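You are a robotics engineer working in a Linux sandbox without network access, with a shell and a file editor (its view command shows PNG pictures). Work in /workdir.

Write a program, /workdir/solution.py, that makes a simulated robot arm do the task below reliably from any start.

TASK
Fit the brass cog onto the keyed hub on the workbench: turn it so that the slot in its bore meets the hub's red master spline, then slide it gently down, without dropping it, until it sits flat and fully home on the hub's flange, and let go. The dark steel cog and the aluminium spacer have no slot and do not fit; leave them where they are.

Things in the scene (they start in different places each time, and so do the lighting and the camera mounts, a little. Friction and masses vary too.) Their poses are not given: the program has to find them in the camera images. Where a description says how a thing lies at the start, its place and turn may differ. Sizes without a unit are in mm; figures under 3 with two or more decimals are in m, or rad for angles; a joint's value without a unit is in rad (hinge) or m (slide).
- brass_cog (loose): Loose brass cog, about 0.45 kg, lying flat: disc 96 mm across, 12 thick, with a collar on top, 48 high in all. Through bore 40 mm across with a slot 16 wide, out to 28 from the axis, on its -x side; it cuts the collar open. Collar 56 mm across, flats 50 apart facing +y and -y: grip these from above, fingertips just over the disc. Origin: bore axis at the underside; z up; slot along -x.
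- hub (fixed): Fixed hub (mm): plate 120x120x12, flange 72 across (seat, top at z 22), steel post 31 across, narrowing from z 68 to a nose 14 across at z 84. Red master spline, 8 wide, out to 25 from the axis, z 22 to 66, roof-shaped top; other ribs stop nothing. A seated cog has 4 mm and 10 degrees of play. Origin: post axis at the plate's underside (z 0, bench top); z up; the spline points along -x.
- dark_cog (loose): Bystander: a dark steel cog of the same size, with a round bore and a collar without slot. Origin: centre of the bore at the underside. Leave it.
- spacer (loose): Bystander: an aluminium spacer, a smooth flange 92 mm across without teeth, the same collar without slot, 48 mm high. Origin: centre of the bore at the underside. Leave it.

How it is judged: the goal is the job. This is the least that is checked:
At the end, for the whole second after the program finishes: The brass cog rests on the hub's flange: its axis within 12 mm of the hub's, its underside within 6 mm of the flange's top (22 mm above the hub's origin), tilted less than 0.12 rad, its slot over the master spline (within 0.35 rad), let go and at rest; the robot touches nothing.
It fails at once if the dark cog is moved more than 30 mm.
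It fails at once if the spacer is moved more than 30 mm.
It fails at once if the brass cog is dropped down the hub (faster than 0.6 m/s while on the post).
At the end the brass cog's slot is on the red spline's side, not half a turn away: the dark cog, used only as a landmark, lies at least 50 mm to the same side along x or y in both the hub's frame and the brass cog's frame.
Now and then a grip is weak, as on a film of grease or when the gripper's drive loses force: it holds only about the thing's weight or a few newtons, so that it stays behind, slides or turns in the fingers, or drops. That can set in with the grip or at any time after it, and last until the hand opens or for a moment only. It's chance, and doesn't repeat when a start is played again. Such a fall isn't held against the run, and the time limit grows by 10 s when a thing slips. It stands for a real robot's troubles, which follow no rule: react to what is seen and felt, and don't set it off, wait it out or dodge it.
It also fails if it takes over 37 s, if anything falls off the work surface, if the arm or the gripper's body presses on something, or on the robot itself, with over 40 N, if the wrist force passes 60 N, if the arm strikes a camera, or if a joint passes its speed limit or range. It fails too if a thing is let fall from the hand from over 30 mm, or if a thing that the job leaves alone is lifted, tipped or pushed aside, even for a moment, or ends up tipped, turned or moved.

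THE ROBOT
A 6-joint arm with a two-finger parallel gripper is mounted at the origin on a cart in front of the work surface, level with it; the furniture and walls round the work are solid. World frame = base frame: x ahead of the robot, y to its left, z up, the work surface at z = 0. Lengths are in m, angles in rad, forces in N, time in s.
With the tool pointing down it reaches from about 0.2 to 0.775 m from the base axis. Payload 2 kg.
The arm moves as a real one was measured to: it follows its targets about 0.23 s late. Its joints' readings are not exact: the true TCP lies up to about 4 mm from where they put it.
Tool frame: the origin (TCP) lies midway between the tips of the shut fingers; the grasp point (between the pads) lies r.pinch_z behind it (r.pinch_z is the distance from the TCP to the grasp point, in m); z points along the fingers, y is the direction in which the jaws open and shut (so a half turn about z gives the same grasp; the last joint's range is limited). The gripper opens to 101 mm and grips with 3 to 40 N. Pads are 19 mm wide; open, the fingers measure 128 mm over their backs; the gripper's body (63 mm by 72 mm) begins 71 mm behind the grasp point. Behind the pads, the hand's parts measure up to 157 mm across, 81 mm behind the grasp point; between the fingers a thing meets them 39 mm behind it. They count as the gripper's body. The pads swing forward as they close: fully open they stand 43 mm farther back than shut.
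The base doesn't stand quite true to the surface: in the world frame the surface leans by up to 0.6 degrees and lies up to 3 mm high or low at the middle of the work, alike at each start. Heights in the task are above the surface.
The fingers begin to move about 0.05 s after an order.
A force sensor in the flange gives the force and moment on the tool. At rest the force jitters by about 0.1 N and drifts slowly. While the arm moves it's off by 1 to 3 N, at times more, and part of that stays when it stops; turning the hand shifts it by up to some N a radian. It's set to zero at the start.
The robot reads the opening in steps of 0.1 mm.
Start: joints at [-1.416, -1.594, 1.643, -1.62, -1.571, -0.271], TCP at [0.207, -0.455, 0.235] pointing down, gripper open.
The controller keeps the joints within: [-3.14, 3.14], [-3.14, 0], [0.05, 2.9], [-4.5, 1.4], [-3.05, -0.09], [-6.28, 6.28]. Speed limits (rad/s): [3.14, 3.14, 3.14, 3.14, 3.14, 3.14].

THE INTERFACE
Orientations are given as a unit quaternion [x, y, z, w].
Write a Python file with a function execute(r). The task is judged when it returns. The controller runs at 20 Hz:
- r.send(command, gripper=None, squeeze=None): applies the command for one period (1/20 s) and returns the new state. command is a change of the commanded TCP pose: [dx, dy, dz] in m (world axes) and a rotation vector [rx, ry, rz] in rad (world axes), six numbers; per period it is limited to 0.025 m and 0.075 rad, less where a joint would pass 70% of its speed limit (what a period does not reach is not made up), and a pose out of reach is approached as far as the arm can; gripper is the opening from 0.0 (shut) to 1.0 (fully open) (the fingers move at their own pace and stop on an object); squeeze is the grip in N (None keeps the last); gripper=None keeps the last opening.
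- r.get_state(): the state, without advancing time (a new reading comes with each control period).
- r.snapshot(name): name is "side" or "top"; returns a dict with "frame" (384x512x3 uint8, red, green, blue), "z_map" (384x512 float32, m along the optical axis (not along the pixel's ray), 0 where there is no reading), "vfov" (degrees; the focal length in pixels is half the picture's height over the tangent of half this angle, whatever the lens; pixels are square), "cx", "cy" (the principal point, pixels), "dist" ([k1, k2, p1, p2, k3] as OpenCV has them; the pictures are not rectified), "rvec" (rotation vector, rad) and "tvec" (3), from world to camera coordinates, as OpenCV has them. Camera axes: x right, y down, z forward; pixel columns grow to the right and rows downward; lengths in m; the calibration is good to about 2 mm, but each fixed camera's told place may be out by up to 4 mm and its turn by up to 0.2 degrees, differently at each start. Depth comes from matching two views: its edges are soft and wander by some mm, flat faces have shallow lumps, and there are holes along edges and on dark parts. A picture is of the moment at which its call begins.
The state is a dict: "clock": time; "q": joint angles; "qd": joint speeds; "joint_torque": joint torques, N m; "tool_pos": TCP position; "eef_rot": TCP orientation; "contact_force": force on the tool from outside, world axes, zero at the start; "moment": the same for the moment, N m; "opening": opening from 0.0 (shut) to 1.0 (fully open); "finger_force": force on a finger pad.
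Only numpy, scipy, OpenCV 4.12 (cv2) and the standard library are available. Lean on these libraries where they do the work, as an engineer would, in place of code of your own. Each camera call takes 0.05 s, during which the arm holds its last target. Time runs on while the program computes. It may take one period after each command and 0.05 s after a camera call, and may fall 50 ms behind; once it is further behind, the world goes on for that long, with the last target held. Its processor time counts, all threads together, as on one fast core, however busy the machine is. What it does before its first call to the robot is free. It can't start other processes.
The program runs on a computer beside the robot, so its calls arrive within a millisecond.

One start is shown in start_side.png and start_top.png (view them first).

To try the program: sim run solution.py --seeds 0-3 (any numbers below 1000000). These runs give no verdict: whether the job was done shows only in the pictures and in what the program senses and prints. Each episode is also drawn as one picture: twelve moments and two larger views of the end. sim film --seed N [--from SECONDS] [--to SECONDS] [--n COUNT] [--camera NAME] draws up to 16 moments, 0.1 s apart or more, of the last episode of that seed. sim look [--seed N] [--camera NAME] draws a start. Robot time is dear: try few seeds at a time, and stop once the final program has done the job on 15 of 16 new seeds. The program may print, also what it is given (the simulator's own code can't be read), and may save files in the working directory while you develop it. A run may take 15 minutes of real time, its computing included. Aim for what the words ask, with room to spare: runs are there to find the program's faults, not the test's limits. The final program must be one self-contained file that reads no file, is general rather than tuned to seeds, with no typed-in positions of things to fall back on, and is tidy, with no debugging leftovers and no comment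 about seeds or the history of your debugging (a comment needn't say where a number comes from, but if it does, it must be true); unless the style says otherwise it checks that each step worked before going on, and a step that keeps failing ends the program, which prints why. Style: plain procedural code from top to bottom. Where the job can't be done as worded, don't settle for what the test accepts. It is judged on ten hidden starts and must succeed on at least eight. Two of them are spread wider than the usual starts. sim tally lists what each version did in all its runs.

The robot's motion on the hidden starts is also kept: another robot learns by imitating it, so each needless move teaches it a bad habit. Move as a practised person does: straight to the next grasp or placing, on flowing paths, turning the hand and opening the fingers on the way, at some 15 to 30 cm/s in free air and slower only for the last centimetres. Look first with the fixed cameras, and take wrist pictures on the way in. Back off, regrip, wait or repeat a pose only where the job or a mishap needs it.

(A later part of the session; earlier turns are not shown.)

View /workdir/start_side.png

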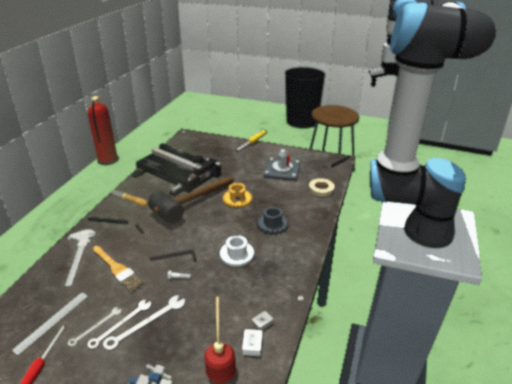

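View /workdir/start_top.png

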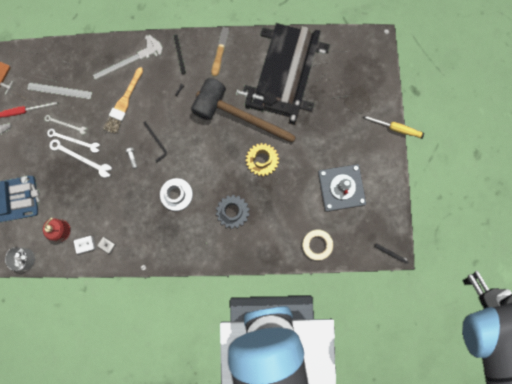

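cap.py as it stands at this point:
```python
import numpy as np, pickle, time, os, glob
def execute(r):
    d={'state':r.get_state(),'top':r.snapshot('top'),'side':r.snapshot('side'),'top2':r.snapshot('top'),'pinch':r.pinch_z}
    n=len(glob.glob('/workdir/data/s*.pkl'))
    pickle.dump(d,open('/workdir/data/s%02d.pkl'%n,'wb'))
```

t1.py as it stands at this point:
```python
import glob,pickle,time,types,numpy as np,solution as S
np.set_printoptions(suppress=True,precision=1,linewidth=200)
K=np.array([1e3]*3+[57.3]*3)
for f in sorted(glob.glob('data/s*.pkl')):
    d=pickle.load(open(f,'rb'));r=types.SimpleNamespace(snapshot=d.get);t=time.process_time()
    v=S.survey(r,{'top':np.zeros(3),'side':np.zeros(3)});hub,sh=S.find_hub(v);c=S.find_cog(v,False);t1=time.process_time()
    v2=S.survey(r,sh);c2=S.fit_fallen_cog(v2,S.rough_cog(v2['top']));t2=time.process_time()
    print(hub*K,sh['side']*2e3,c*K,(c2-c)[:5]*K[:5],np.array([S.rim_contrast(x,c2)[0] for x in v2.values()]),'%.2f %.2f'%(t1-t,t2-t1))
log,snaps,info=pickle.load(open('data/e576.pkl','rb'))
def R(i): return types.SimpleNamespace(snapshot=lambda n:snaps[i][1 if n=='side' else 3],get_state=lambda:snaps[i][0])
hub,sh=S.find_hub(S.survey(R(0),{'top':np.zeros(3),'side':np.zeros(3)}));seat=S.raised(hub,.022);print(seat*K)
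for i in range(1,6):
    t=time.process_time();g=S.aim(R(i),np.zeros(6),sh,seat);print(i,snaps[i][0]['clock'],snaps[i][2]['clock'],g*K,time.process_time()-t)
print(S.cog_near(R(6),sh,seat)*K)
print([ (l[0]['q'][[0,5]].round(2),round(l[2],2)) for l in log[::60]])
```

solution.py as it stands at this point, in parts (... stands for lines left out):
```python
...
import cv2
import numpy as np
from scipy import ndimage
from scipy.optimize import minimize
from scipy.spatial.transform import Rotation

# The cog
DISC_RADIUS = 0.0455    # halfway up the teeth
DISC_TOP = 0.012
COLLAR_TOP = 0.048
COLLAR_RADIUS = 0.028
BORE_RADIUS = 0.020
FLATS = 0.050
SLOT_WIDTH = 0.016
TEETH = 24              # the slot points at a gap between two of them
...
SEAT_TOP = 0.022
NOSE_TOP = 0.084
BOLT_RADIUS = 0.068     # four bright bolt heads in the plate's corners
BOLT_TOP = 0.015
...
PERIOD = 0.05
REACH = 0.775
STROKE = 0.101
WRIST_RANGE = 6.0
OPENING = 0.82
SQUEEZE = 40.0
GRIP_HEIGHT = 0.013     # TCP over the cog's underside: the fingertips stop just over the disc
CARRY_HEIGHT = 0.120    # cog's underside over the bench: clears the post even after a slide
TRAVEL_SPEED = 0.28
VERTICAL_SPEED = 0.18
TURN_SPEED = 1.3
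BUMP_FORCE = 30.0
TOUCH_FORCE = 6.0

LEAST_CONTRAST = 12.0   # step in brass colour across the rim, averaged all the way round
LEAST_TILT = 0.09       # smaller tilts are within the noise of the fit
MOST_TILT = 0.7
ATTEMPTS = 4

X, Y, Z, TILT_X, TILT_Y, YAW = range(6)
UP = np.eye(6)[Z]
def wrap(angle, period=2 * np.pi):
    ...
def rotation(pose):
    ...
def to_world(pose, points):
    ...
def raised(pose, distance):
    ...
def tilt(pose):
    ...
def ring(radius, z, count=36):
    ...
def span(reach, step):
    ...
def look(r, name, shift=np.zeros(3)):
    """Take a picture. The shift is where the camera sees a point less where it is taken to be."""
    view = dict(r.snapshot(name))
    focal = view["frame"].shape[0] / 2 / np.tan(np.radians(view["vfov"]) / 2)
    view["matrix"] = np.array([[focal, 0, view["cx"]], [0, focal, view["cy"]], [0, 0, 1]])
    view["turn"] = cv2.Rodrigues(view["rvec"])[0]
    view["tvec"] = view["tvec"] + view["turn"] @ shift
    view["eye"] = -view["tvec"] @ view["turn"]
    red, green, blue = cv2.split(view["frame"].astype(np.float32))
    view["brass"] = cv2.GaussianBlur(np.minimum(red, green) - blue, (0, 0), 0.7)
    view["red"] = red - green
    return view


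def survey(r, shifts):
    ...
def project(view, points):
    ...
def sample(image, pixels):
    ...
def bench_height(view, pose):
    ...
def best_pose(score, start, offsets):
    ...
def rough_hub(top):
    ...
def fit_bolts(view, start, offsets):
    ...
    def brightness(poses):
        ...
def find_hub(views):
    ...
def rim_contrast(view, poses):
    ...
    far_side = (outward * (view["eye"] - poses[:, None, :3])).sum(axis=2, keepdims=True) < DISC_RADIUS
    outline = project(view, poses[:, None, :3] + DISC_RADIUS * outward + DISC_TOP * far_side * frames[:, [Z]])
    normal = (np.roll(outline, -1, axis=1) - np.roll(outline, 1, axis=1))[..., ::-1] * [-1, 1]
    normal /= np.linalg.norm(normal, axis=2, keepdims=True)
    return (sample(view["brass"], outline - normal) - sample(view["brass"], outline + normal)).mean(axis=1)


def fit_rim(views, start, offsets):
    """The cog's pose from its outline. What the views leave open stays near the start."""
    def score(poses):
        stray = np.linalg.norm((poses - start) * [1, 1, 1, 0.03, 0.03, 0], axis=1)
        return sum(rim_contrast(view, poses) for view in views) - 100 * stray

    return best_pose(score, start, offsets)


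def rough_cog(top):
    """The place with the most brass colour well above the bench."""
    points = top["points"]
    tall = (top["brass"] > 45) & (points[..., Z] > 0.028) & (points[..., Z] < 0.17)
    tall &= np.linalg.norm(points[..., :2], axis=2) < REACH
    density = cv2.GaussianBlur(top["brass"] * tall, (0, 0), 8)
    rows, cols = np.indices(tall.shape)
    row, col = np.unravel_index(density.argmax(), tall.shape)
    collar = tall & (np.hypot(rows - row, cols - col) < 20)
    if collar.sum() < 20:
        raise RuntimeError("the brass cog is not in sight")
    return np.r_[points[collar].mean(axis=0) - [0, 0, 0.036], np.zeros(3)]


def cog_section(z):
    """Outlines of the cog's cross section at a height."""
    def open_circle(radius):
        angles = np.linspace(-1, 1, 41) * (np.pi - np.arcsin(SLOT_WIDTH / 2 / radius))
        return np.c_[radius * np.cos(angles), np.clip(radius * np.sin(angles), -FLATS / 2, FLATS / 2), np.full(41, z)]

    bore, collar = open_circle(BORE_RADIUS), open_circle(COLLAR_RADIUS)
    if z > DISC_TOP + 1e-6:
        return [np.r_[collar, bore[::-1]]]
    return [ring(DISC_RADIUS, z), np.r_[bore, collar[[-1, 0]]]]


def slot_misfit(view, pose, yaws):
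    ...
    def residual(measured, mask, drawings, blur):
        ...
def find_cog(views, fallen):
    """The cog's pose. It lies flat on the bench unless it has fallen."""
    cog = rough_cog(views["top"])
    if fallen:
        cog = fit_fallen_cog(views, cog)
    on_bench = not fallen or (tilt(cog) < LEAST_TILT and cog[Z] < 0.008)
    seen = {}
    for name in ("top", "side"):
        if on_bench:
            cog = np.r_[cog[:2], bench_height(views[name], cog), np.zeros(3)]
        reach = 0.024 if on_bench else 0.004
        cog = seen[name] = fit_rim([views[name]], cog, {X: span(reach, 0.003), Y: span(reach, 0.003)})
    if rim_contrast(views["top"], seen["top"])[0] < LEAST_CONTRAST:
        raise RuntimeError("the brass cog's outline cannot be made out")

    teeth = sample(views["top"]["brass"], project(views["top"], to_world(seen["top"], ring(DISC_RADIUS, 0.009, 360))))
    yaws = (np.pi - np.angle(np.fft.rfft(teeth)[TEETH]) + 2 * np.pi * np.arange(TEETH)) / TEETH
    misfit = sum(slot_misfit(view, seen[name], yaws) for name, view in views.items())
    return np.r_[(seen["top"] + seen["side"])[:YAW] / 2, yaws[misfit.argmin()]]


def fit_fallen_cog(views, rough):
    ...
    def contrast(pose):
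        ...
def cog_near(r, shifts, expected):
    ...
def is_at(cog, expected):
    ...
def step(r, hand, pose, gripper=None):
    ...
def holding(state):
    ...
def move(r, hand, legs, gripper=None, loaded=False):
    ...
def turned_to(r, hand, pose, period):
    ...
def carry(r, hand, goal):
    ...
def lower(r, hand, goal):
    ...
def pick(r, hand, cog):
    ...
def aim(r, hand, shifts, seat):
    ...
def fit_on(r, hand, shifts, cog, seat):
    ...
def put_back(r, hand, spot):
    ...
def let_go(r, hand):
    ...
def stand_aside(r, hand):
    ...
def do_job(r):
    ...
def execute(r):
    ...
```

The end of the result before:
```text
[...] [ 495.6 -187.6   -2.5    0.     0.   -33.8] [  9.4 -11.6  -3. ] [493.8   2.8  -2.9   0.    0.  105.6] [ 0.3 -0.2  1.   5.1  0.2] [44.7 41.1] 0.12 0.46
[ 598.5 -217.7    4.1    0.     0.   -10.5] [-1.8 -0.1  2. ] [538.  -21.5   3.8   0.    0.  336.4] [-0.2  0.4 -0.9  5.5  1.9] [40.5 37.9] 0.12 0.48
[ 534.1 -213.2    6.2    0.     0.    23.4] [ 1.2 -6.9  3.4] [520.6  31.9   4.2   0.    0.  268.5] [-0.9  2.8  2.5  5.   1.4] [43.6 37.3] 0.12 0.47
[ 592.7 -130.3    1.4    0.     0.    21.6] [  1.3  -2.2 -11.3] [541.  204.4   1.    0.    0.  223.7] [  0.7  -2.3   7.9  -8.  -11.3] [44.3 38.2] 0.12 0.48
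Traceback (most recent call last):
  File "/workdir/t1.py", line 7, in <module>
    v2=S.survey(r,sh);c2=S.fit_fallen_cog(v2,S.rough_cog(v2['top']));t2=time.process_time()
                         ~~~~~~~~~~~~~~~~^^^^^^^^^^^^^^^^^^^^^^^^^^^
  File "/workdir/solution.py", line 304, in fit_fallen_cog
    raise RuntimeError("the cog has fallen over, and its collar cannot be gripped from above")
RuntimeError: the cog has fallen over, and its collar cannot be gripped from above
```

```bash
cd /workdir; cat > t2.py <<'E'
import glob,pickle,time,types,numpy as np,solution as S,cv2,pl
ims=[]
def over(v,c,z=8,h=24):
    u=S.project(v,S.to_world(c,[0,0,.02])).astype(int)-h;out=[]
    for im in(v['frame'][...,::-1],cv2.cvtColor(np.clip(v['brass']*2,0,255).astype('u1'),cv2.COLOR_GRAY2BGR)):
        im=cv2.resize(np.ascontiguousarray(im[u[1]:u[1]+2*h,u[0]:u[0]+2*h]),None,fx=z,fy=z,interpolation=cv2.INTER_CUBIC)
        for rr,zz in((.0455,0),(.0455,.012),(.027,.048)):
            for p in (S.project(v,S.to_world(c,S.ring(rr,zz)))-u+.5)*z-.5: cv2.circle(im,tuple(p.round().astype(int).tolist()),1,(255,0,0) if zz else (0,0,255),-1)
        out.append(im)
    return out
if __name__=='__main__':
  for f in [sorted(glob.glob('data/s*.pkl'))[i] for i in(1,3,4,7,8,10)]:
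    d=pickle.load(open(f,'rb'));r=types.SimpleNamespace(snapshot=d.get)
    v=S.survey(r,{'top':np.zeros(3),'side':np.zeros(3)});c=S.find_cog(v,False);s=v['side']
    c=S.fit_rim([s],c,{0:S.span(.024,.003),1:S.span(.024,.003)});ims+=over(s,c)
  pl.grid(ims,4)
E
python3 t2.py
```

View /workdir/o.png

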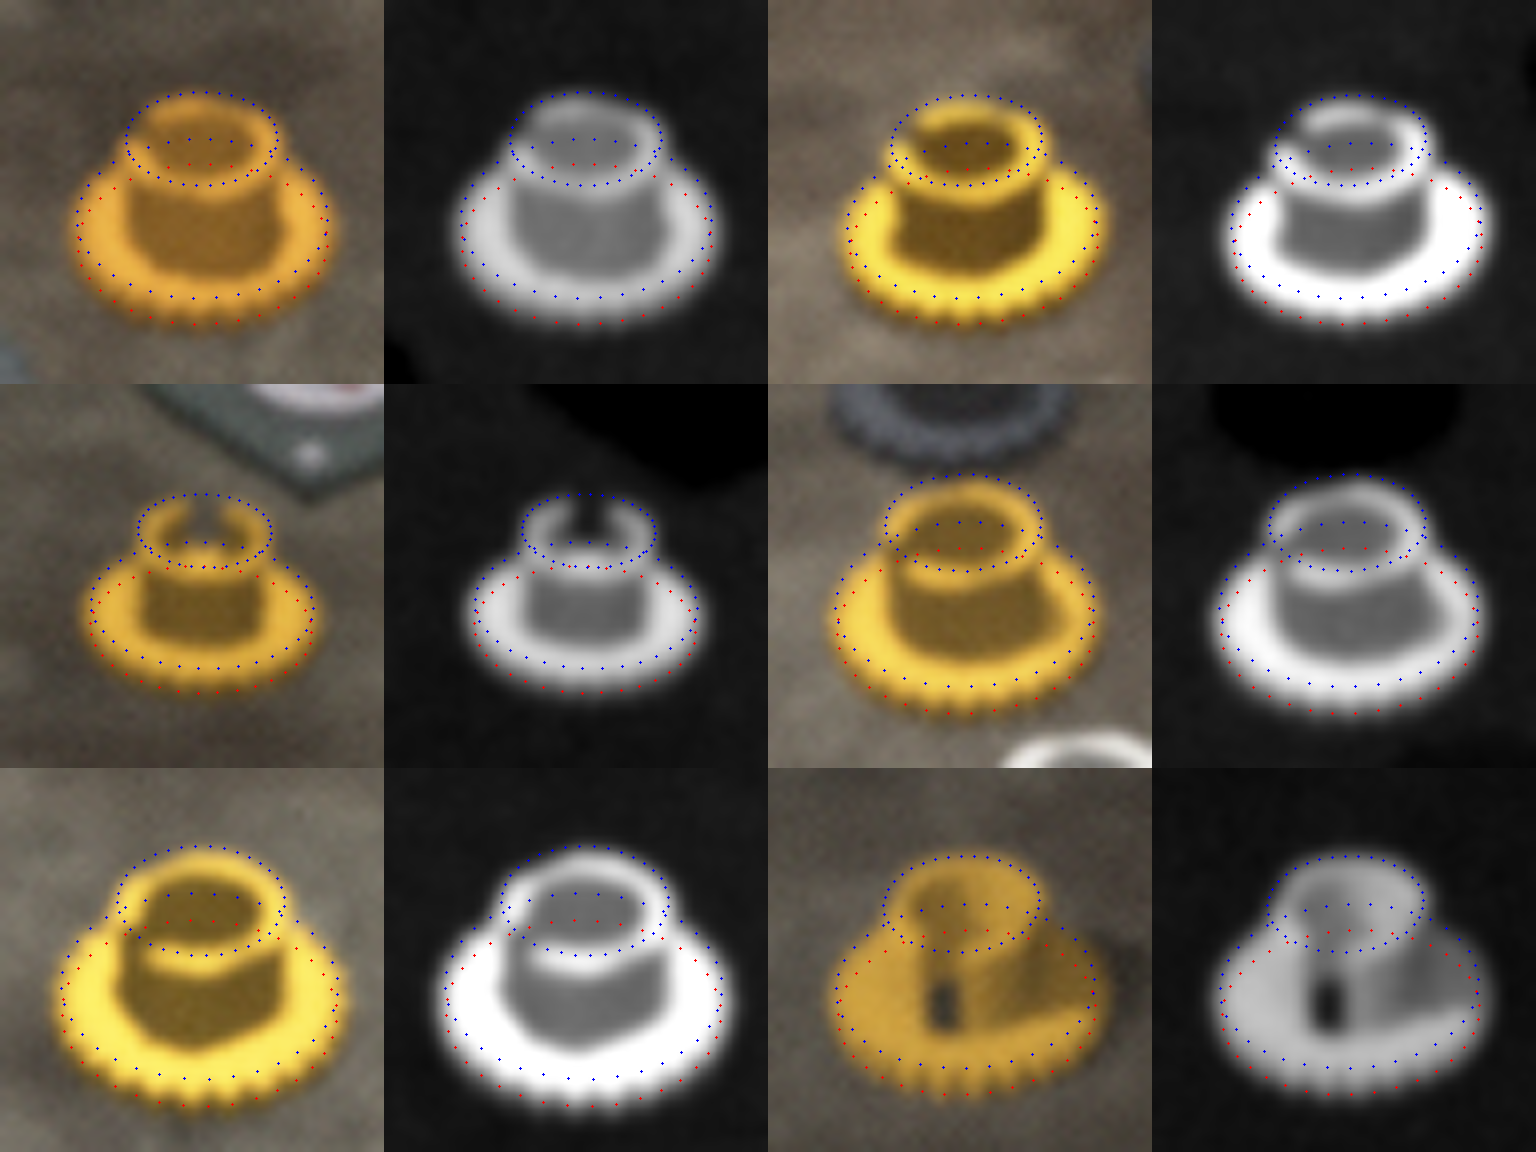

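```bash
cd /workdir; cat > t3.py <<'E'
import glob,pickle,time,types,numpy as np,solution as S,cv2
from scipy.spatial.transform import Rotation
np.set_printoptions(suppress=True,precision=1,linewidth=200)
K=np.array([1e3]*3+[57.3]*3)
RD=.0455;COL=1
def rim_contrast(view, poses):
    poses = np.atleast_2d(poses)
    frames = Rotation.from_rotvec(poses[:, 3:] * [1, 1, 0]).as_matrix().transpose(0, 2, 1)
    outward = S.ring(1, 0) @ frames
    far = (outward * (view["eye"] - poses[:, None, :3])).sum(axis=2, keepdims=True) < .04
    t=0
    for rad,h,w in ((RD,.012*far,1),(.027,.048,far[...,0]*COL*(view['eye'][2]<1))):
        outline = S.project(view, poses[:, None, :3] + rad * outward + h * frames[:, [2]])
        normal = (np.roll(outline, -1, axis=1) - np.roll(outline, 1, axis=1))[..., ::-1] * [-1, 1]
        normal /= np.linalg.norm(normal, axis=2, keepdims=True)
        t=t+(w*(S.sample(view["brass"], outline - normal) - S.sample(view["brass"], outline + normal))).mean(axis=1)
    return t
S.rim_contrast=rim_contrast
D=[]
for f in sorted(glob.glob('data/s*.pkl')):
    d=pickle.load(open(f,'rb'));r=types.SimpleNamespace(snapshot=d.get)
    v=S.survey(r,{'top':np.zeros(3),'side':np.zeros(3)});hub,sh=S.find_hub(v);c=S.find_cog(v,False);D.append((S.survey(r,sh),c))
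def meas(v,kind):
    r,g,b=cv2.split(v['frame'].astype('f4'));a=np.minimum(r,g)-b;q=a/(np.maximum(r,g)+10)
    return cv2.GaussianBlur({'abs':a,'absclip':np.clip(a,20,60)*2,'ratio':q*250,'ratioclip':np.clip(q,.14,.32)*450,'rb':np.clip((r-b)/(r+10),.25,.5)*320}[kind],(0,0),.7)
for kind in('abs','absclip','ratio','ratioclip','rb'):
  for RD in(.0455,.047,.048):
    E=[]
    for v,c in D:
        for x in v.values(): x['brass']=meas(x,kind)
        p=S.fit_rim(v.values(),c,{i:S.span(.006,.003) for i in range(3)});q=S.fit_rim(v.values(),p,{0:[0],1:[0],2:[0],3:S.span(.2,.1),4:S.span(.2,.1)})
        E.append(np.r_[((p-c)*K)[:3],(q*K)[3:5],[rim_contrast(x,p)[0] for x in v.values()]])
    print(kind,RD,np.mean(E,0),np.std(E,0),np.abs(E).max(0)[3:5])
E
python3 t3.py
```

```text
abs 0.0455 [ 0.2 -0.8 -0.6  4.2  0.1 40.9 56.8] [0.5 1.1 1.7 2.  1.7 3.7 6.7] [7.8 3.1]
abs 0.047 [ 0.3 -0.9 -1.   6.2  1.2 40.5 55.5] [0.5 1.1 1.5 1.9 1.4 4.5 6.4] [9.8 4. ]
abs 0.048 [ 0.3 -0.9 -1.1  7.3  2.4 37.9 53.5] [0.5 1.2 1.6 2.5 1.8 4.5 5.9] [11.5  5.5]
absclip 0.0455 [ 0.2 -0.6 -0.5 -1.5 -2.3 49.9 63.7] [0.5 1.1 1.6 2.3 1.7 1.8 3.3] [6.1 5.2]
absclip 0.047 [ 0.2 -0.8 -0.5  1.1 -0.8 52.3 67.7] [0.5 1.  1.5 2.2 1.4 3.8 1.6] [4.4 2.7]
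absclip 0.048 [ 0.2 -0.9 -0.5  2.6  0.  49.2 68.1] [0.6 1.2 1.7 1.9 1.4 4.7 1.5] [5. 3.]
ratio 0.0455 [ 0.  -0.6 -0.9 -3.9 -2.9 34.2 55. ] [0.5 1.  1.4 2.9 2.5 3.  5.8] [11.5  7.1]
ratio 0.047 [ 0.1 -0.8 -0.9 -0.5 -1.5 38.2 57.8] [0.5 1.1 1.5 1.2 1.5 4.1 5.9] [2.3 4.3]
ratio 0.048 [ 0.2 -0.8 -0.9  0.9 -1.  38.5 58.4] [0.6 1.2 1.6 1.4 1.3 4.5 5.8] [4.  3.5]
ratioclip 0.0455 [ 0.2 -0.6 -0.6 -6.5 -3.6 48.1 53. ] [0.6 1.2 1.6 2.2 2.1 2.4 5.2] [9.5 6.1]
ratioclip 0.047 [ 0.1 -0.8 -0.8 -4.  -1.9 50.5 61.3] [0.7 1.2 1.5 2.  1.9 4.9 4.9] [7.2 5.7]
ratioclip 0.048 [ 0.1 -0.9 -0.8 -1.9 -1.1 47.9 65.5] [0.6 1.2 1.6 1.5 1.6 6.3 4.6] [3.9 3.6]
rb 0.0455 [ 0.1 -0.6 -0.4 -6.5 -3.8 34.2 52.6] [0.8 1.1 2.  2.2 1.8 5.7 5.6] [10.5  6.3]
rb 0.047 [ 0.  -0.8 -0.6 -3.9 -1.8 37.4 61. ] [0.7 1.1 1.8 2.5 1.6 5.1 5.5] [8.1 4.6]
rb 0.048 [ 0.  -0.8 -0.7 -2.  -1.4 35.8 65.4] [0.7 1.2 1.8 2.  1.6 5.5 5.1] [5.8 4.3]
```

```bash
cd /workdir; python3 - <<'E'
s=open('solution.py').read()
s=s.replace('DISC_RADIUS = 0.0455    # halfway up the teeth','DISC_RADIUS = 0.047     # of its blurred outline, just inside the tips of the teeth\nPITCH_RADIUS = 0.045    # halfway up the teeth')
s=s.replace('''    view["brass"] = cv2.GaussianBlur(np.minimum(red, green) - blue, (0, 0), 0.7)
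''','''    view["yellow"] = np.minimum(red, green) - blue
    view["tint"] = cv2.GaussianBlur(np.clip(view["yellow"] / (np.maximum(red, green) + 15), 0.08, 0.5), (0, 0), 0.7)
''')
a=s.index('def rim_contrast');b=s.index('def fit_rim')
s=s[:a]+'''def rim_contrast(view, poses):
    """For each pose, how much more brass tint there is just inside the cog's outline than just outside."""
    def step_across(circle):
        outline = project(view, poses[:, None, :3] + circle)
        normal = (np.roll(outline, -1, axis=1) - np.roll(outline, 1, axis=1))[..., ::-1] * [-1, 1]
        normal /= np.linalg.norm(normal, axis=2, keepdims=True)
        return sample(view["tint"], outline - normal) - sample(view["tint"], outline + normal)

    poses = np.atleast_2d(poses)
    frames = Rotation.from_rotvec(poses[:, 3:] * [1, 1, 0]).as_matrix().transpose(0, 2, 1)
    outward, axis = ring(1, 0) @ frames, frames[:, [Z]]
    to_eye = view["eye"] - poses[:, None, :3]
    slope = (outward * to_eye).sum(axis=2) / (axis * to_eye).sum(axis=2)
    far_side = slope < 0
    collar_shows = -slope * (COLLAR_TOP - DISC_TOP) > DISC_RADIUS - COLLAR_RADIUS
    contrast = step_across(DISC_RADIUS * outward + DISC_TOP * far_side[..., None] * axis)
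    if collar_shows.any():
        contrast += collar_shows * step_across(COLLAR_RADIUS * outward + COLLAR_TOP * axis)
    return contrast.mean(axis=1)


'''+s[b:]
s=s.replace('- 100 * stray','- 0.4 * stray').replace('LEAST_CONTRAST = 12.0   # step in brass colour across the rim','LEAST_CONTRAST = 0.06   # step in brass tint across the rim')
s=s.replace('top["brass"]','top["yellow"]').replace('views["top"]["brass"]','views["top"]["tint"]').replace('ring(DISC_RADIUS, 0.009, 360)','ring(PITCH_RADIUS, 0.009, 360)').replace('return [ring(DISC_RADIUS, z)','return [ring(PITCH_RADIUS, z)')
open('solution.py','w').write(s)
E
sed -i 's/np.array(\[S.rim_contrast/100*np.array([S.rim_contrast/' t1.py; python3 t1.py
```

```text
[ 575.8 -265.6    0.4    0.     0.   -39. ] [-2.3 -4.9 -8.9] [532.2 128.6  -0.7   0.    0.   79.4] [ 1.  -2.1 -2.4 -0.7 -0.4] [13.8 20.4] 0.14 0.75
[ 584.5 -136.7    2.6    0.     0.    36.7] [ 2.  -8.   2.3] [447.8 183.6   1.9   0.    0.  171.5] [ 0.1 -0.4 -0.4  1.4 -0.4] [11.4 18.3] 0.14 0.75
[ 590.9 -195.7    1.5    0.     0.   -32.7] [ 3.5 -1.  -6.6] [618.3 173.3   1.1   0.    0.   66.8] [ 1.7 -2.7 -3.4 -0.6  0.1] [14.  21.2] 0.13 0.72
[ 617.3 -287.     1.8    0.     0.   -17.3] [ 2.8 -2.7  4.7] [547.9 179.7  -0.2   0.    0.  171.2] [-0.2  0.4 -0.   2.7 -1.7] [17.1 22.9] 0.13 0.68
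[ 495.6 -187.6   -2.5    0.     0.   -33.8] [  9.4 -11.6  -3. ] [493.7   4.1  -2.9   0.    0.  105.6] [ 1.1 -2.3 -1.7 -1.2 -0.7] [16.2 20.7] 0.13 0.72
[ 598.5 -217.7    4.1    0.     0.   -10.5] [-1.8 -0.1  2. ] [537.8 -20.5   3.8   0.    0.  336.3] [ 0.2 -0.9 -2.   3.1  1.7] [15.5 23.6] 0.13 0.72
[ 534.1 -213.2    6.2    0.     0.    23.4] [ 1.2 -6.9  3.4] [519.7  33.2   4.2   0.    0.  268.5] [ 0.2  0.8  0.4  0.  -0.3] [15.1 19.1] 0.13 0.69
[ 592.7 -130.3    1.4    0.     0.    21.6] [  1.3  -2.2 -11.3] [540.5 205.6   1.    0.    0.  223.7] [ 0.8 -1.8 -2.6  1.4 -0.3] [15.2 20.5] 0.12 0.66
[ 548.1 -219.3    3.     0.     0.   -22. ] [  1.7 -10.3  -1.2] [432.8 274.5   0.6   0.    0.  232.1] [ 0.9 -2.2 -5.3  0.7  0.6] [16.2 22.9] 0.13 0.67
[ 611.3 -281.9    2.1    0.     0.   -27.9] [ 2.6 -0.1 -3.5] [622.9  47.6   1.6   0.    0.  309. ] [ 0.1 -0.6 -0.3 -1.8  0. ] [13.8 17.6] 0.13 0.67
[ 510.7 -270.3    3.3    0.     0.   -37.9] [17.8 -2.6 -2.3] [547.8 235.2   0.9   0.    0.  272.4] [-0.2 -0.5  0.5 -0.3 -1.7] [12.6 19.5] 0.12 0.66
[ 575.9 -265.6   22.3    0.     0.   -39. ]
1 4.8 4.85 [ 576.2 -264.2   40.9    0.     0.     0. ] 0.04994418599999939
2 7.6 7.65 [ 573.7 -262.6   42.3    0.     0.     0. ] 0.04742154099999851
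3 9.7 9.75 [ 574.8 -261.3   41.3    0.     0.     0. ] 0.05221831999999971
4 10.5 10.55 [ 574.8 -261.1   41.     0.     0.     0. ] 0.05018996699999967
5 15.1 15.15 [ 576.7 -262.8   39.9    0.     0.     0. ] 0.05003202600000023
[ 576.9 -270.    22.3    0.     0.   -39. ]
[(array([-1.4, -0.3]), np.float64(-1.15)), (array([-0. ,  1.7]), np.float64(-1.76)), (array([-0. ,  1.8]), np.float64(-1.93)), (array([-0.6,  3.1]), np.float64(-3.83)), (array([-0.7,  3.2]), np.float64(-3.83)), (array([-0.7,  3.2]), np.float64(-3.83))]
```

```bash
cd /workdir; sed -i 's/^DISC_RADIUS = 0.047  /DISC_RADIUS = 0.0475 /' solution.py; mkdir -p logs; cat > wrap_tail.py <<'E'


# ======== development wrapper
import pickle as _pk, types as _ty
_execute = execute
def execute(r):
    np.set_printoptions(suppress=True, precision=1, linewidth=200)
    L = dict(log=[], snaps=[], ev=[]); K = np.array([1e3]*3+[57.3]*3); mem = {}
    def send(c, gripper=None, squeeze=None):
        assert np.linalg.norm(c[:3]) < .025 and np.linalg.norm(c[3:]) < .075, c
        c, gripper, squeeze = inject(r.get_state(), np.array(c), gripper, squeeze, mem)
        s = r.send(c, gripper=gripper, squeeze=squeeze); L['log'].append((s, c)); return s
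    def snapshot(n):
        s = r.get_state(); v = r.snapshot(n); L['snaps'].append((s, n, v)); return v
    def trace(name):
        f = globals()[name]
        def g(*a, **k):
            mem['in'] = name; mem[name] = a
            o = f(*a, **k); s = r.get_state(); x = o[0] if isinstance(o, tuple) else o
            mem[name+'_out'] = o
            L['ev'].append((s['clock'], name, o, len(L['snaps'])))
            extra = (o[1]['side']*2e3) if name == 'find_hub' else ''
            if name == 'aim' and o is not None: extra = (o[:3]-a[3][:3])*1e3
            if name == 'pick': extra = '%.1f mm %.0f N' % (s['opening']*101, s['finger_force'])
            if name == 'lower': extra = 'shift %s' % ((a[1]-a[2])[:2]*1e3)
            print('%.2f' % s['clock'], name, x*K if isinstance(x, np.ndarray) else round(x*1e3, 1) if isinstance(x, float) else x, extra)
            return o
        globals()[name] = g
    for n in 'find_hub find_cog pick carry aim lower put_back cog_near stand_aside'.split(): trace(n)
    try: _execute(_ty.SimpleNamespace(send=send, snapshot=snapshot, get_state=r.get_state))
    finally:
        tag = '%s_%d' % (TAG, abs(L['snaps'][0][2]['tvec'][1])*1e6); print('log', tag); _pk.dump(L, open('/workdir/logs/%s.pkl' % tag, 'wb'))
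def inject(s, c, g, q, mem): return c, g, q
E
cat > dev.sh <<'E'
#!/bin/bash
# dev.sh tag seeds [inject file]
(cat solution.py wrap_tail.py; echo "TAG='$1'"; [ -n "$3" ] && cat $3) > dev.py; sim run dev.py --seeds $2
E
chmod +x dev.sh; ./dev.sh a 7-10
```

```text
seed 7: ran (15.72 s, 0.87 s of it while the program computed)
  peaks (forces smoothed over 0.04 s; joint_speed as a share of its limit): {'wrist_N': 14.48, 'joint_speed': 0.5}
  printed:
    0.10 find_hub [ 548.  -219.5    2.9    0.     0.   -22. ] [  1.7 -10.6  -1.4]
    0.20 find_cog [433.  274.2   0.6   0.    0.  232.1] 
    4.35 pick None 49.4 mm 41 N
    7.35 carry None 
    7.45 aim [ 550.5 -214.7   42.5    0.     0.   -22. ] [ 2.5  4.8 17.6]
    10.60 lower -2.9 shift [ 0. -0.]
    11.70 cog_near None 
    13.55 stand_aside None 
    14.42 find_cog [ 549.4 -218.1   21.7    0.5    1.9   68.2] 
    Done: the brass cog is seated on the hub.
    log a_491326
seed 8: ran (11.43 s, 0.08 s of it while the program computed)
  peaks (forces smoothed over 0.04 s; joint_speed as a share of its limit): {'wrist_N': 17.71, 'joint_speed': 0.5}
  printed:
    0.10 find_hub [ 534.  -213.     6.3    0.     0.    23.4] [ 1.  -6.5  3.6]
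    0.18 find_cog [519.7  33.3   4.2   0.    0.  268.4] 
    3.68 pick None 49.3 mm 40 N
    6.38 carry None 
    6.48 aim [ 542.8 -208.    42.3    0.     0.    23.4] [ 8.8  5.  14. ]
    9.03 lower 4.2 shift [-0.  0.]
    10.13 cog_near [ 534.7 -213.7   28.3    0.     0.    23.4] 
    Done: the brass cog is seated on the hub.
    log a_505057
seed 9: ran (12.8 s, 0.1 s of it while the program computed)
  peaks (forces smoothed over 0.04 s; joint_speed as a share of its limit): {'wrist_N': 12.56, 'joint_speed': 0.5}
  printed:
    0.10 find_hub [ 592.7 -130.3    1.4    0.     0.    21.6] [  1.3  -2.2 -11.3]
    0.20 find_cog [540.4 205.2   0.9   0.    0.  223.7] 
    4.30 pick None 49.4 mm 43 N
    7.60 carry None 
    7.70 aim [ 591.9 -134.3   36.1    0.     0.    21.6] [-0.8 -4.  12.7]
    10.40 lower 2.9 shift [0. 0.]
    11.50 cog_near [ 593.9 -130.4   23.4    0.     0.    21.6] 
    Done: the brass cog is seated on the hub.
    log a_503765
seed 10: ran (11.74 s, 0.09 s of it while the program computed)
  peaks (forces smoothed over 0.04 s; joint_speed as a share of its limit): {'wrist_N': 8.88, 'joint_speed': 0.24}
  printed:
    0.10 find_hub [ 611.3 -282.     2.     0.     0.   -27.9] [ 2.4 -0.5 -3.6]
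    0.19 find_cog [622.8  47.5   1.7   0.    0.  309. ] 
    3.99 pick None 49.3 mm 42 N
    6.34 carry None 
    6.44 aim [ 612.4 -282.4   39.4    0.     0.   -27.9] [ 1.1 -0.4 15.4]
    9.34 lower -0.0 shift [0. 0.]
    10.44 cog_near [ 611.3 -282.8   24.     0.     0.   -27.9] 
    Done: the brass cog is seated on the hub.
    log a_497367
seed 7 drawn, picture: /workdir/pics/film_17_7.png
seed 8 drawn, picture: /workdir/pics/film_17_8.png
seed 9 drawn, picture: /workdir/pics/film_17_9.png
seed 10 drawn, picture: /workdir/pics/film_17_10.png
4 run
```

```bash
cd /workdir; cat > a2.py <<'E'
import pickle,numpy as np,pl,cv2,sys,types,solution as S
np.set_printoptions(suppress=True,precision=1,linewidth=200)
K=np.array([1e3]*3+[57.3]*3)
def load(tag):
    L=pickle.load(open('logs/%s.pkl'%tag,'rb'));log=L['log'];L['t']=np.array([l[0]['clock'] for l in log]);L['g']=lambda k:np.array([l[0][k] for l in log])
    L['cmd']=L['snaps'][0][0]['tool_pos']+np.cumsum([l[1][:3] for l in log],0);return L
def fake(L,i):
    st={'i':i}
    def snap(n): v=L['snaps'][st['i']];assert v[1]==n;st['i']+=1;return v[2]
    return types.SimpleNamespace(snapshot=snap,get_state=lambda:L['snaps'][min(st['i'],len(L['snaps'])-1)][0])
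def over(v,c,z=6,h=28):
    u=S.project(v,S.to_world(c,[0,0,.02])).astype(int)-h
    im=cv2.resize(np.ascontiguousarray(v['frame'][...,::-1][u[1]:u[1]+2*h,u[0]:u[0]+2*h]),None,fx=z,fy=z,interpolation=cv2.INTER_CUBIC)
    for rr,zz in((.0475,0),(.0475,.012),(.028,.048)):
        for p in (S.project(v,S.to_world(c,S.ring(rr,zz)))-u+.5)*z-.5: cv2.circle(im,tuple(p.round().astype(int).tolist()),1,(255,0,0) if zz else (0,0,255),-1)
    return im
if __name__=='__main__':
    ims=[]
    for tag in sys.argv[1:]:
        L=load(tag);t,g=L['t'],L['g'];p=g('tool_pos')
        ims+=[pl.plot(t,np.c_[L['cmd'][:,2],p[:,2],np.r_[0,np.linalg.norm(np.diff(p,axis=0),axis=1)/np.diff(t)]],tag+' z, speed',640),pl.plot(t,g('contact_force'),'F',640),pl.plot(t,np.c_[g('opening')*101,g('finger_force')],'open',640)]
    pl.grid(ims,3)
E
python3 a2.py a_491326 a_505057 a_503765 a_497367
cat > a3.py <<'E'
from a2 import *
import glob
ims=[];orig=S.fit_rim
def fr(views,start,off):
    views=list(views);o=orig(views,start,off);print('    ',(o-start)*K,o[3:5]*57.3,np.array([100*S.rim_contrast(v,o)[0] for v in views]));last[:]=[views,o];return o
last=[]
for f in sys.argv[1:]:
    L=load(f);S.fit_rim=orig;hub,sh=S.find_hub(S.survey(fake(L,0),{'top':np.zeros(3),'side':np.zeros(3)}));seat=S.raised(hub,.022);S.fit_rim=fr
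    for t,n,o,k in L['ev']:
        if n=='aim': print(f,n);g=S.aim(fake(L,k-2),np.zeros(6),sh,seat);print('    goal',g*K if g is not None else g);ims+=[over(v,last[1],4) for v in last[0]]
        if n=='cog_near': print(f,n);S.cog_near(fake(L,k-2),sh,seat);ims+=[over(v,last[1],4) for v in last[0]]
pl.grid(ims,8,'o2.png')
E
python3 a3.py a_491326 a_505057 a_503765 a_497367
```

View /workdir/o.png

View /workdir/o2.png

```text
a_491326 aim
     [-2.5 -4.8 -4.6  0.   0.   0. ] [0. 0.] [ 2.2 18.8]
     [-0.5  0.7 -0.   3.7  1.   0. ] [3.7 1. ] [ 2.2 19.9]
    goal [ 550.5 -214.7   42.5    0.     0.     0. ]
a_491326 cog_near
     [ 2.2 -0.2 -5.1  0.   0.   0. ] [0. 0.] [ 3.  18.8]
     [-0.   0.1  0.   0.   2.   0. ] [0. 2.] [ 3.  18.9]
a_505057 aim
     [-8.8 -5.  -1.   0.   0.   0. ] [0. 0.] [ 3.2 17.8]
     [-0.2  0.4 -0.3  3.5  1.   0. ] [3.5 1. ] [ 3.2 18.8]
    goal [ 542.8 -208.    42.3    0.     0.     0. ]
a_505057 cog_near
     [ 0.2 -0.4 -1.2  0.   0.   0. ] [0. 0.] [ 3.4 16.6]
     [ 0.5 -0.4 -0.2  1.9 -0.5  0. ] [ 1.9 -0.5] [ 3.5 17.3]
a_503765 aim
     [0.8 4.  0.3 0.  0.  0. ] [0. 0.] [ 0.9 16. ]
     [ 0.8 -0.   0.6 -0.9 -1.8  0. ] [-0.9 -1.8] [ 1.  16.4]
    goal [ 591.9 -134.3   36.1    0.     0.     0. ]
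a_503765 cog_near
     [ 1.  -0.5  0.1  0.   0.   0. ] [0. 0.] [ 0.4 20. ]
     [ 0.2  0.4 -0.2  2.4  0.3  0. ] [2.4 0.3] [ 0.4 21. ]
a_497367 aim
     [-1.1  0.4 -2.4  0.   0.   0. ] [0. 0.] [ 2.3 16.5]
     [-0.1  0.3  0.5  0.5 -3.1  0. ] [ 0.5 -3.1] [ 2.3 17.3]
    goal [ 612.4 -282.4   39.4    0.     0.     0. ]
a_497367 cog_near
     [-0.1 -0.9 -1.8  0.   0.   0. ] [0. 0.] [ 4.4 12.6]
     [ 0.1  0.1 -0.   0.3 -1.3  0. ] [ 0.3 -1.3] [ 4.5 12.8]
```

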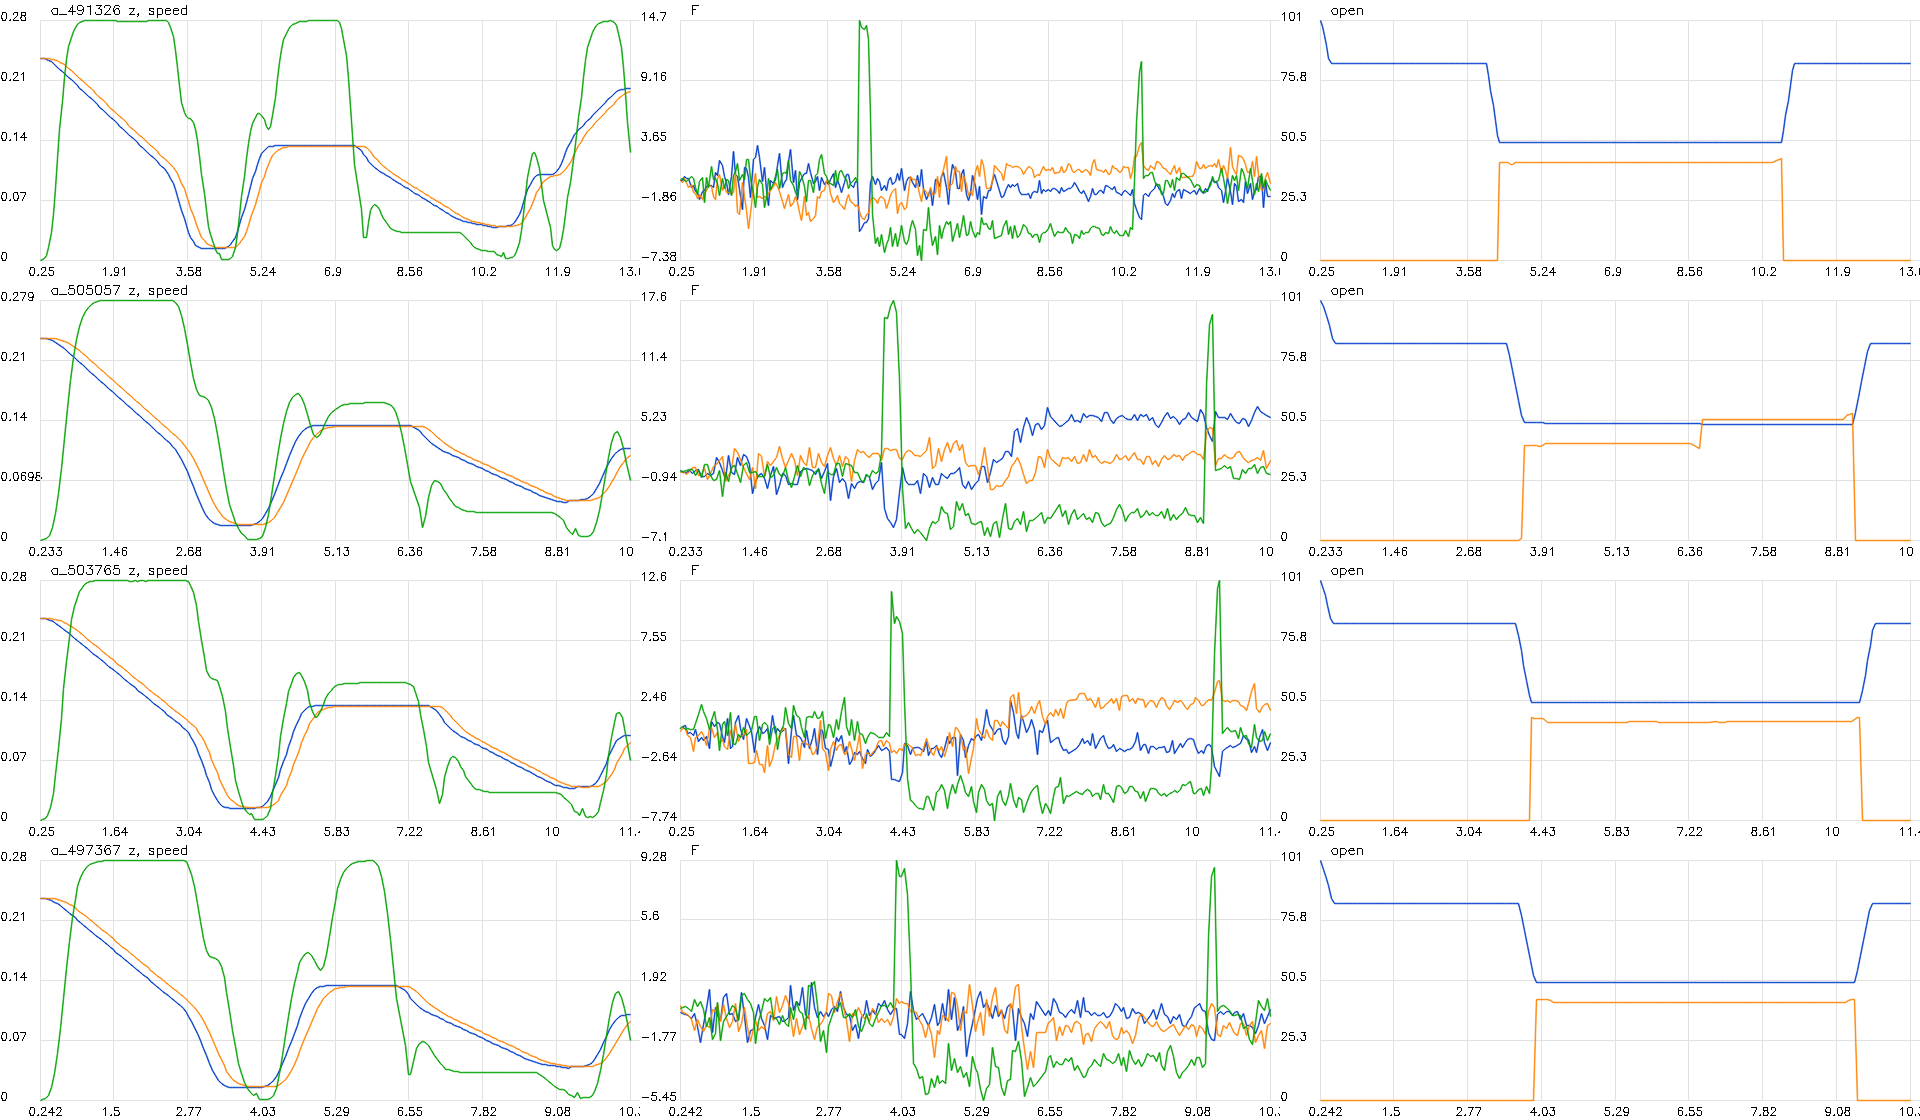

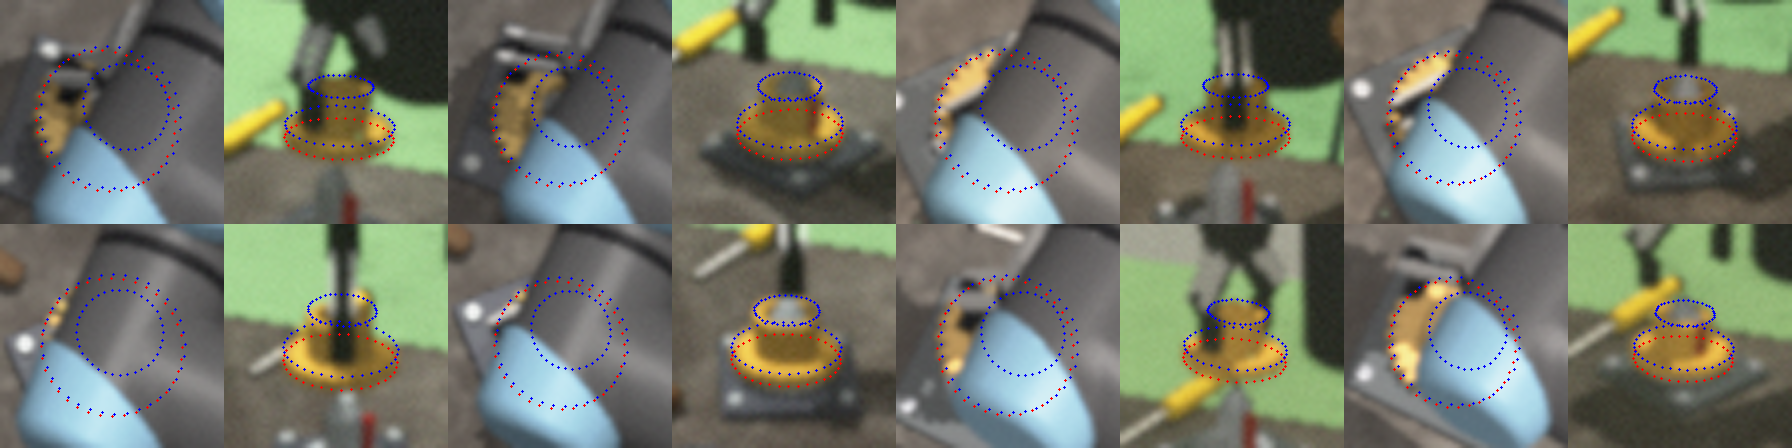

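```bash
cd /workdir; cat > t4.py <<'E'
from a2 import *
import glob
ims=[]
for f in sorted(glob.glob('data/s*.pkl')):
    d=pickle.load(open(f,'rb'));r=types.SimpleNamespace(snapshot=d.get)
    v=S.survey(r,{'top':np.zeros(3),'side':np.zeros(3)});hub,sh=S.find_hub(v);v=S.survey(r,sh)['side']
    z=8;u=S.project(v,S.to_world(hub,[0,0,.03])).astype(int)-[30,22]
    im=cv2.resize(np.ascontiguousarray(v['frame'][...,::-1][u[1]:u[1]+44,u[0]:u[0]+60]),None,fx=z,fy=z,interpolation=cv2.INTER_CUBIC)
    P=np.r_[S.ring(.036,.022),S.ring(.068,.015,8)[1::2],S.ring(.007,.084,8),S.ring(.0849,.012,8)[1::2]]
    for p in (S.project(v,S.to_world(hub,P))-u+.5)*z-.5: cv2.circle(im,tuple(p.round().astype(int).tolist()),2,(0,0,255),-1)
    ims.append(im)
pl.grid(ims,4)
E
python3 t4.py
```

View /workdir/o.png

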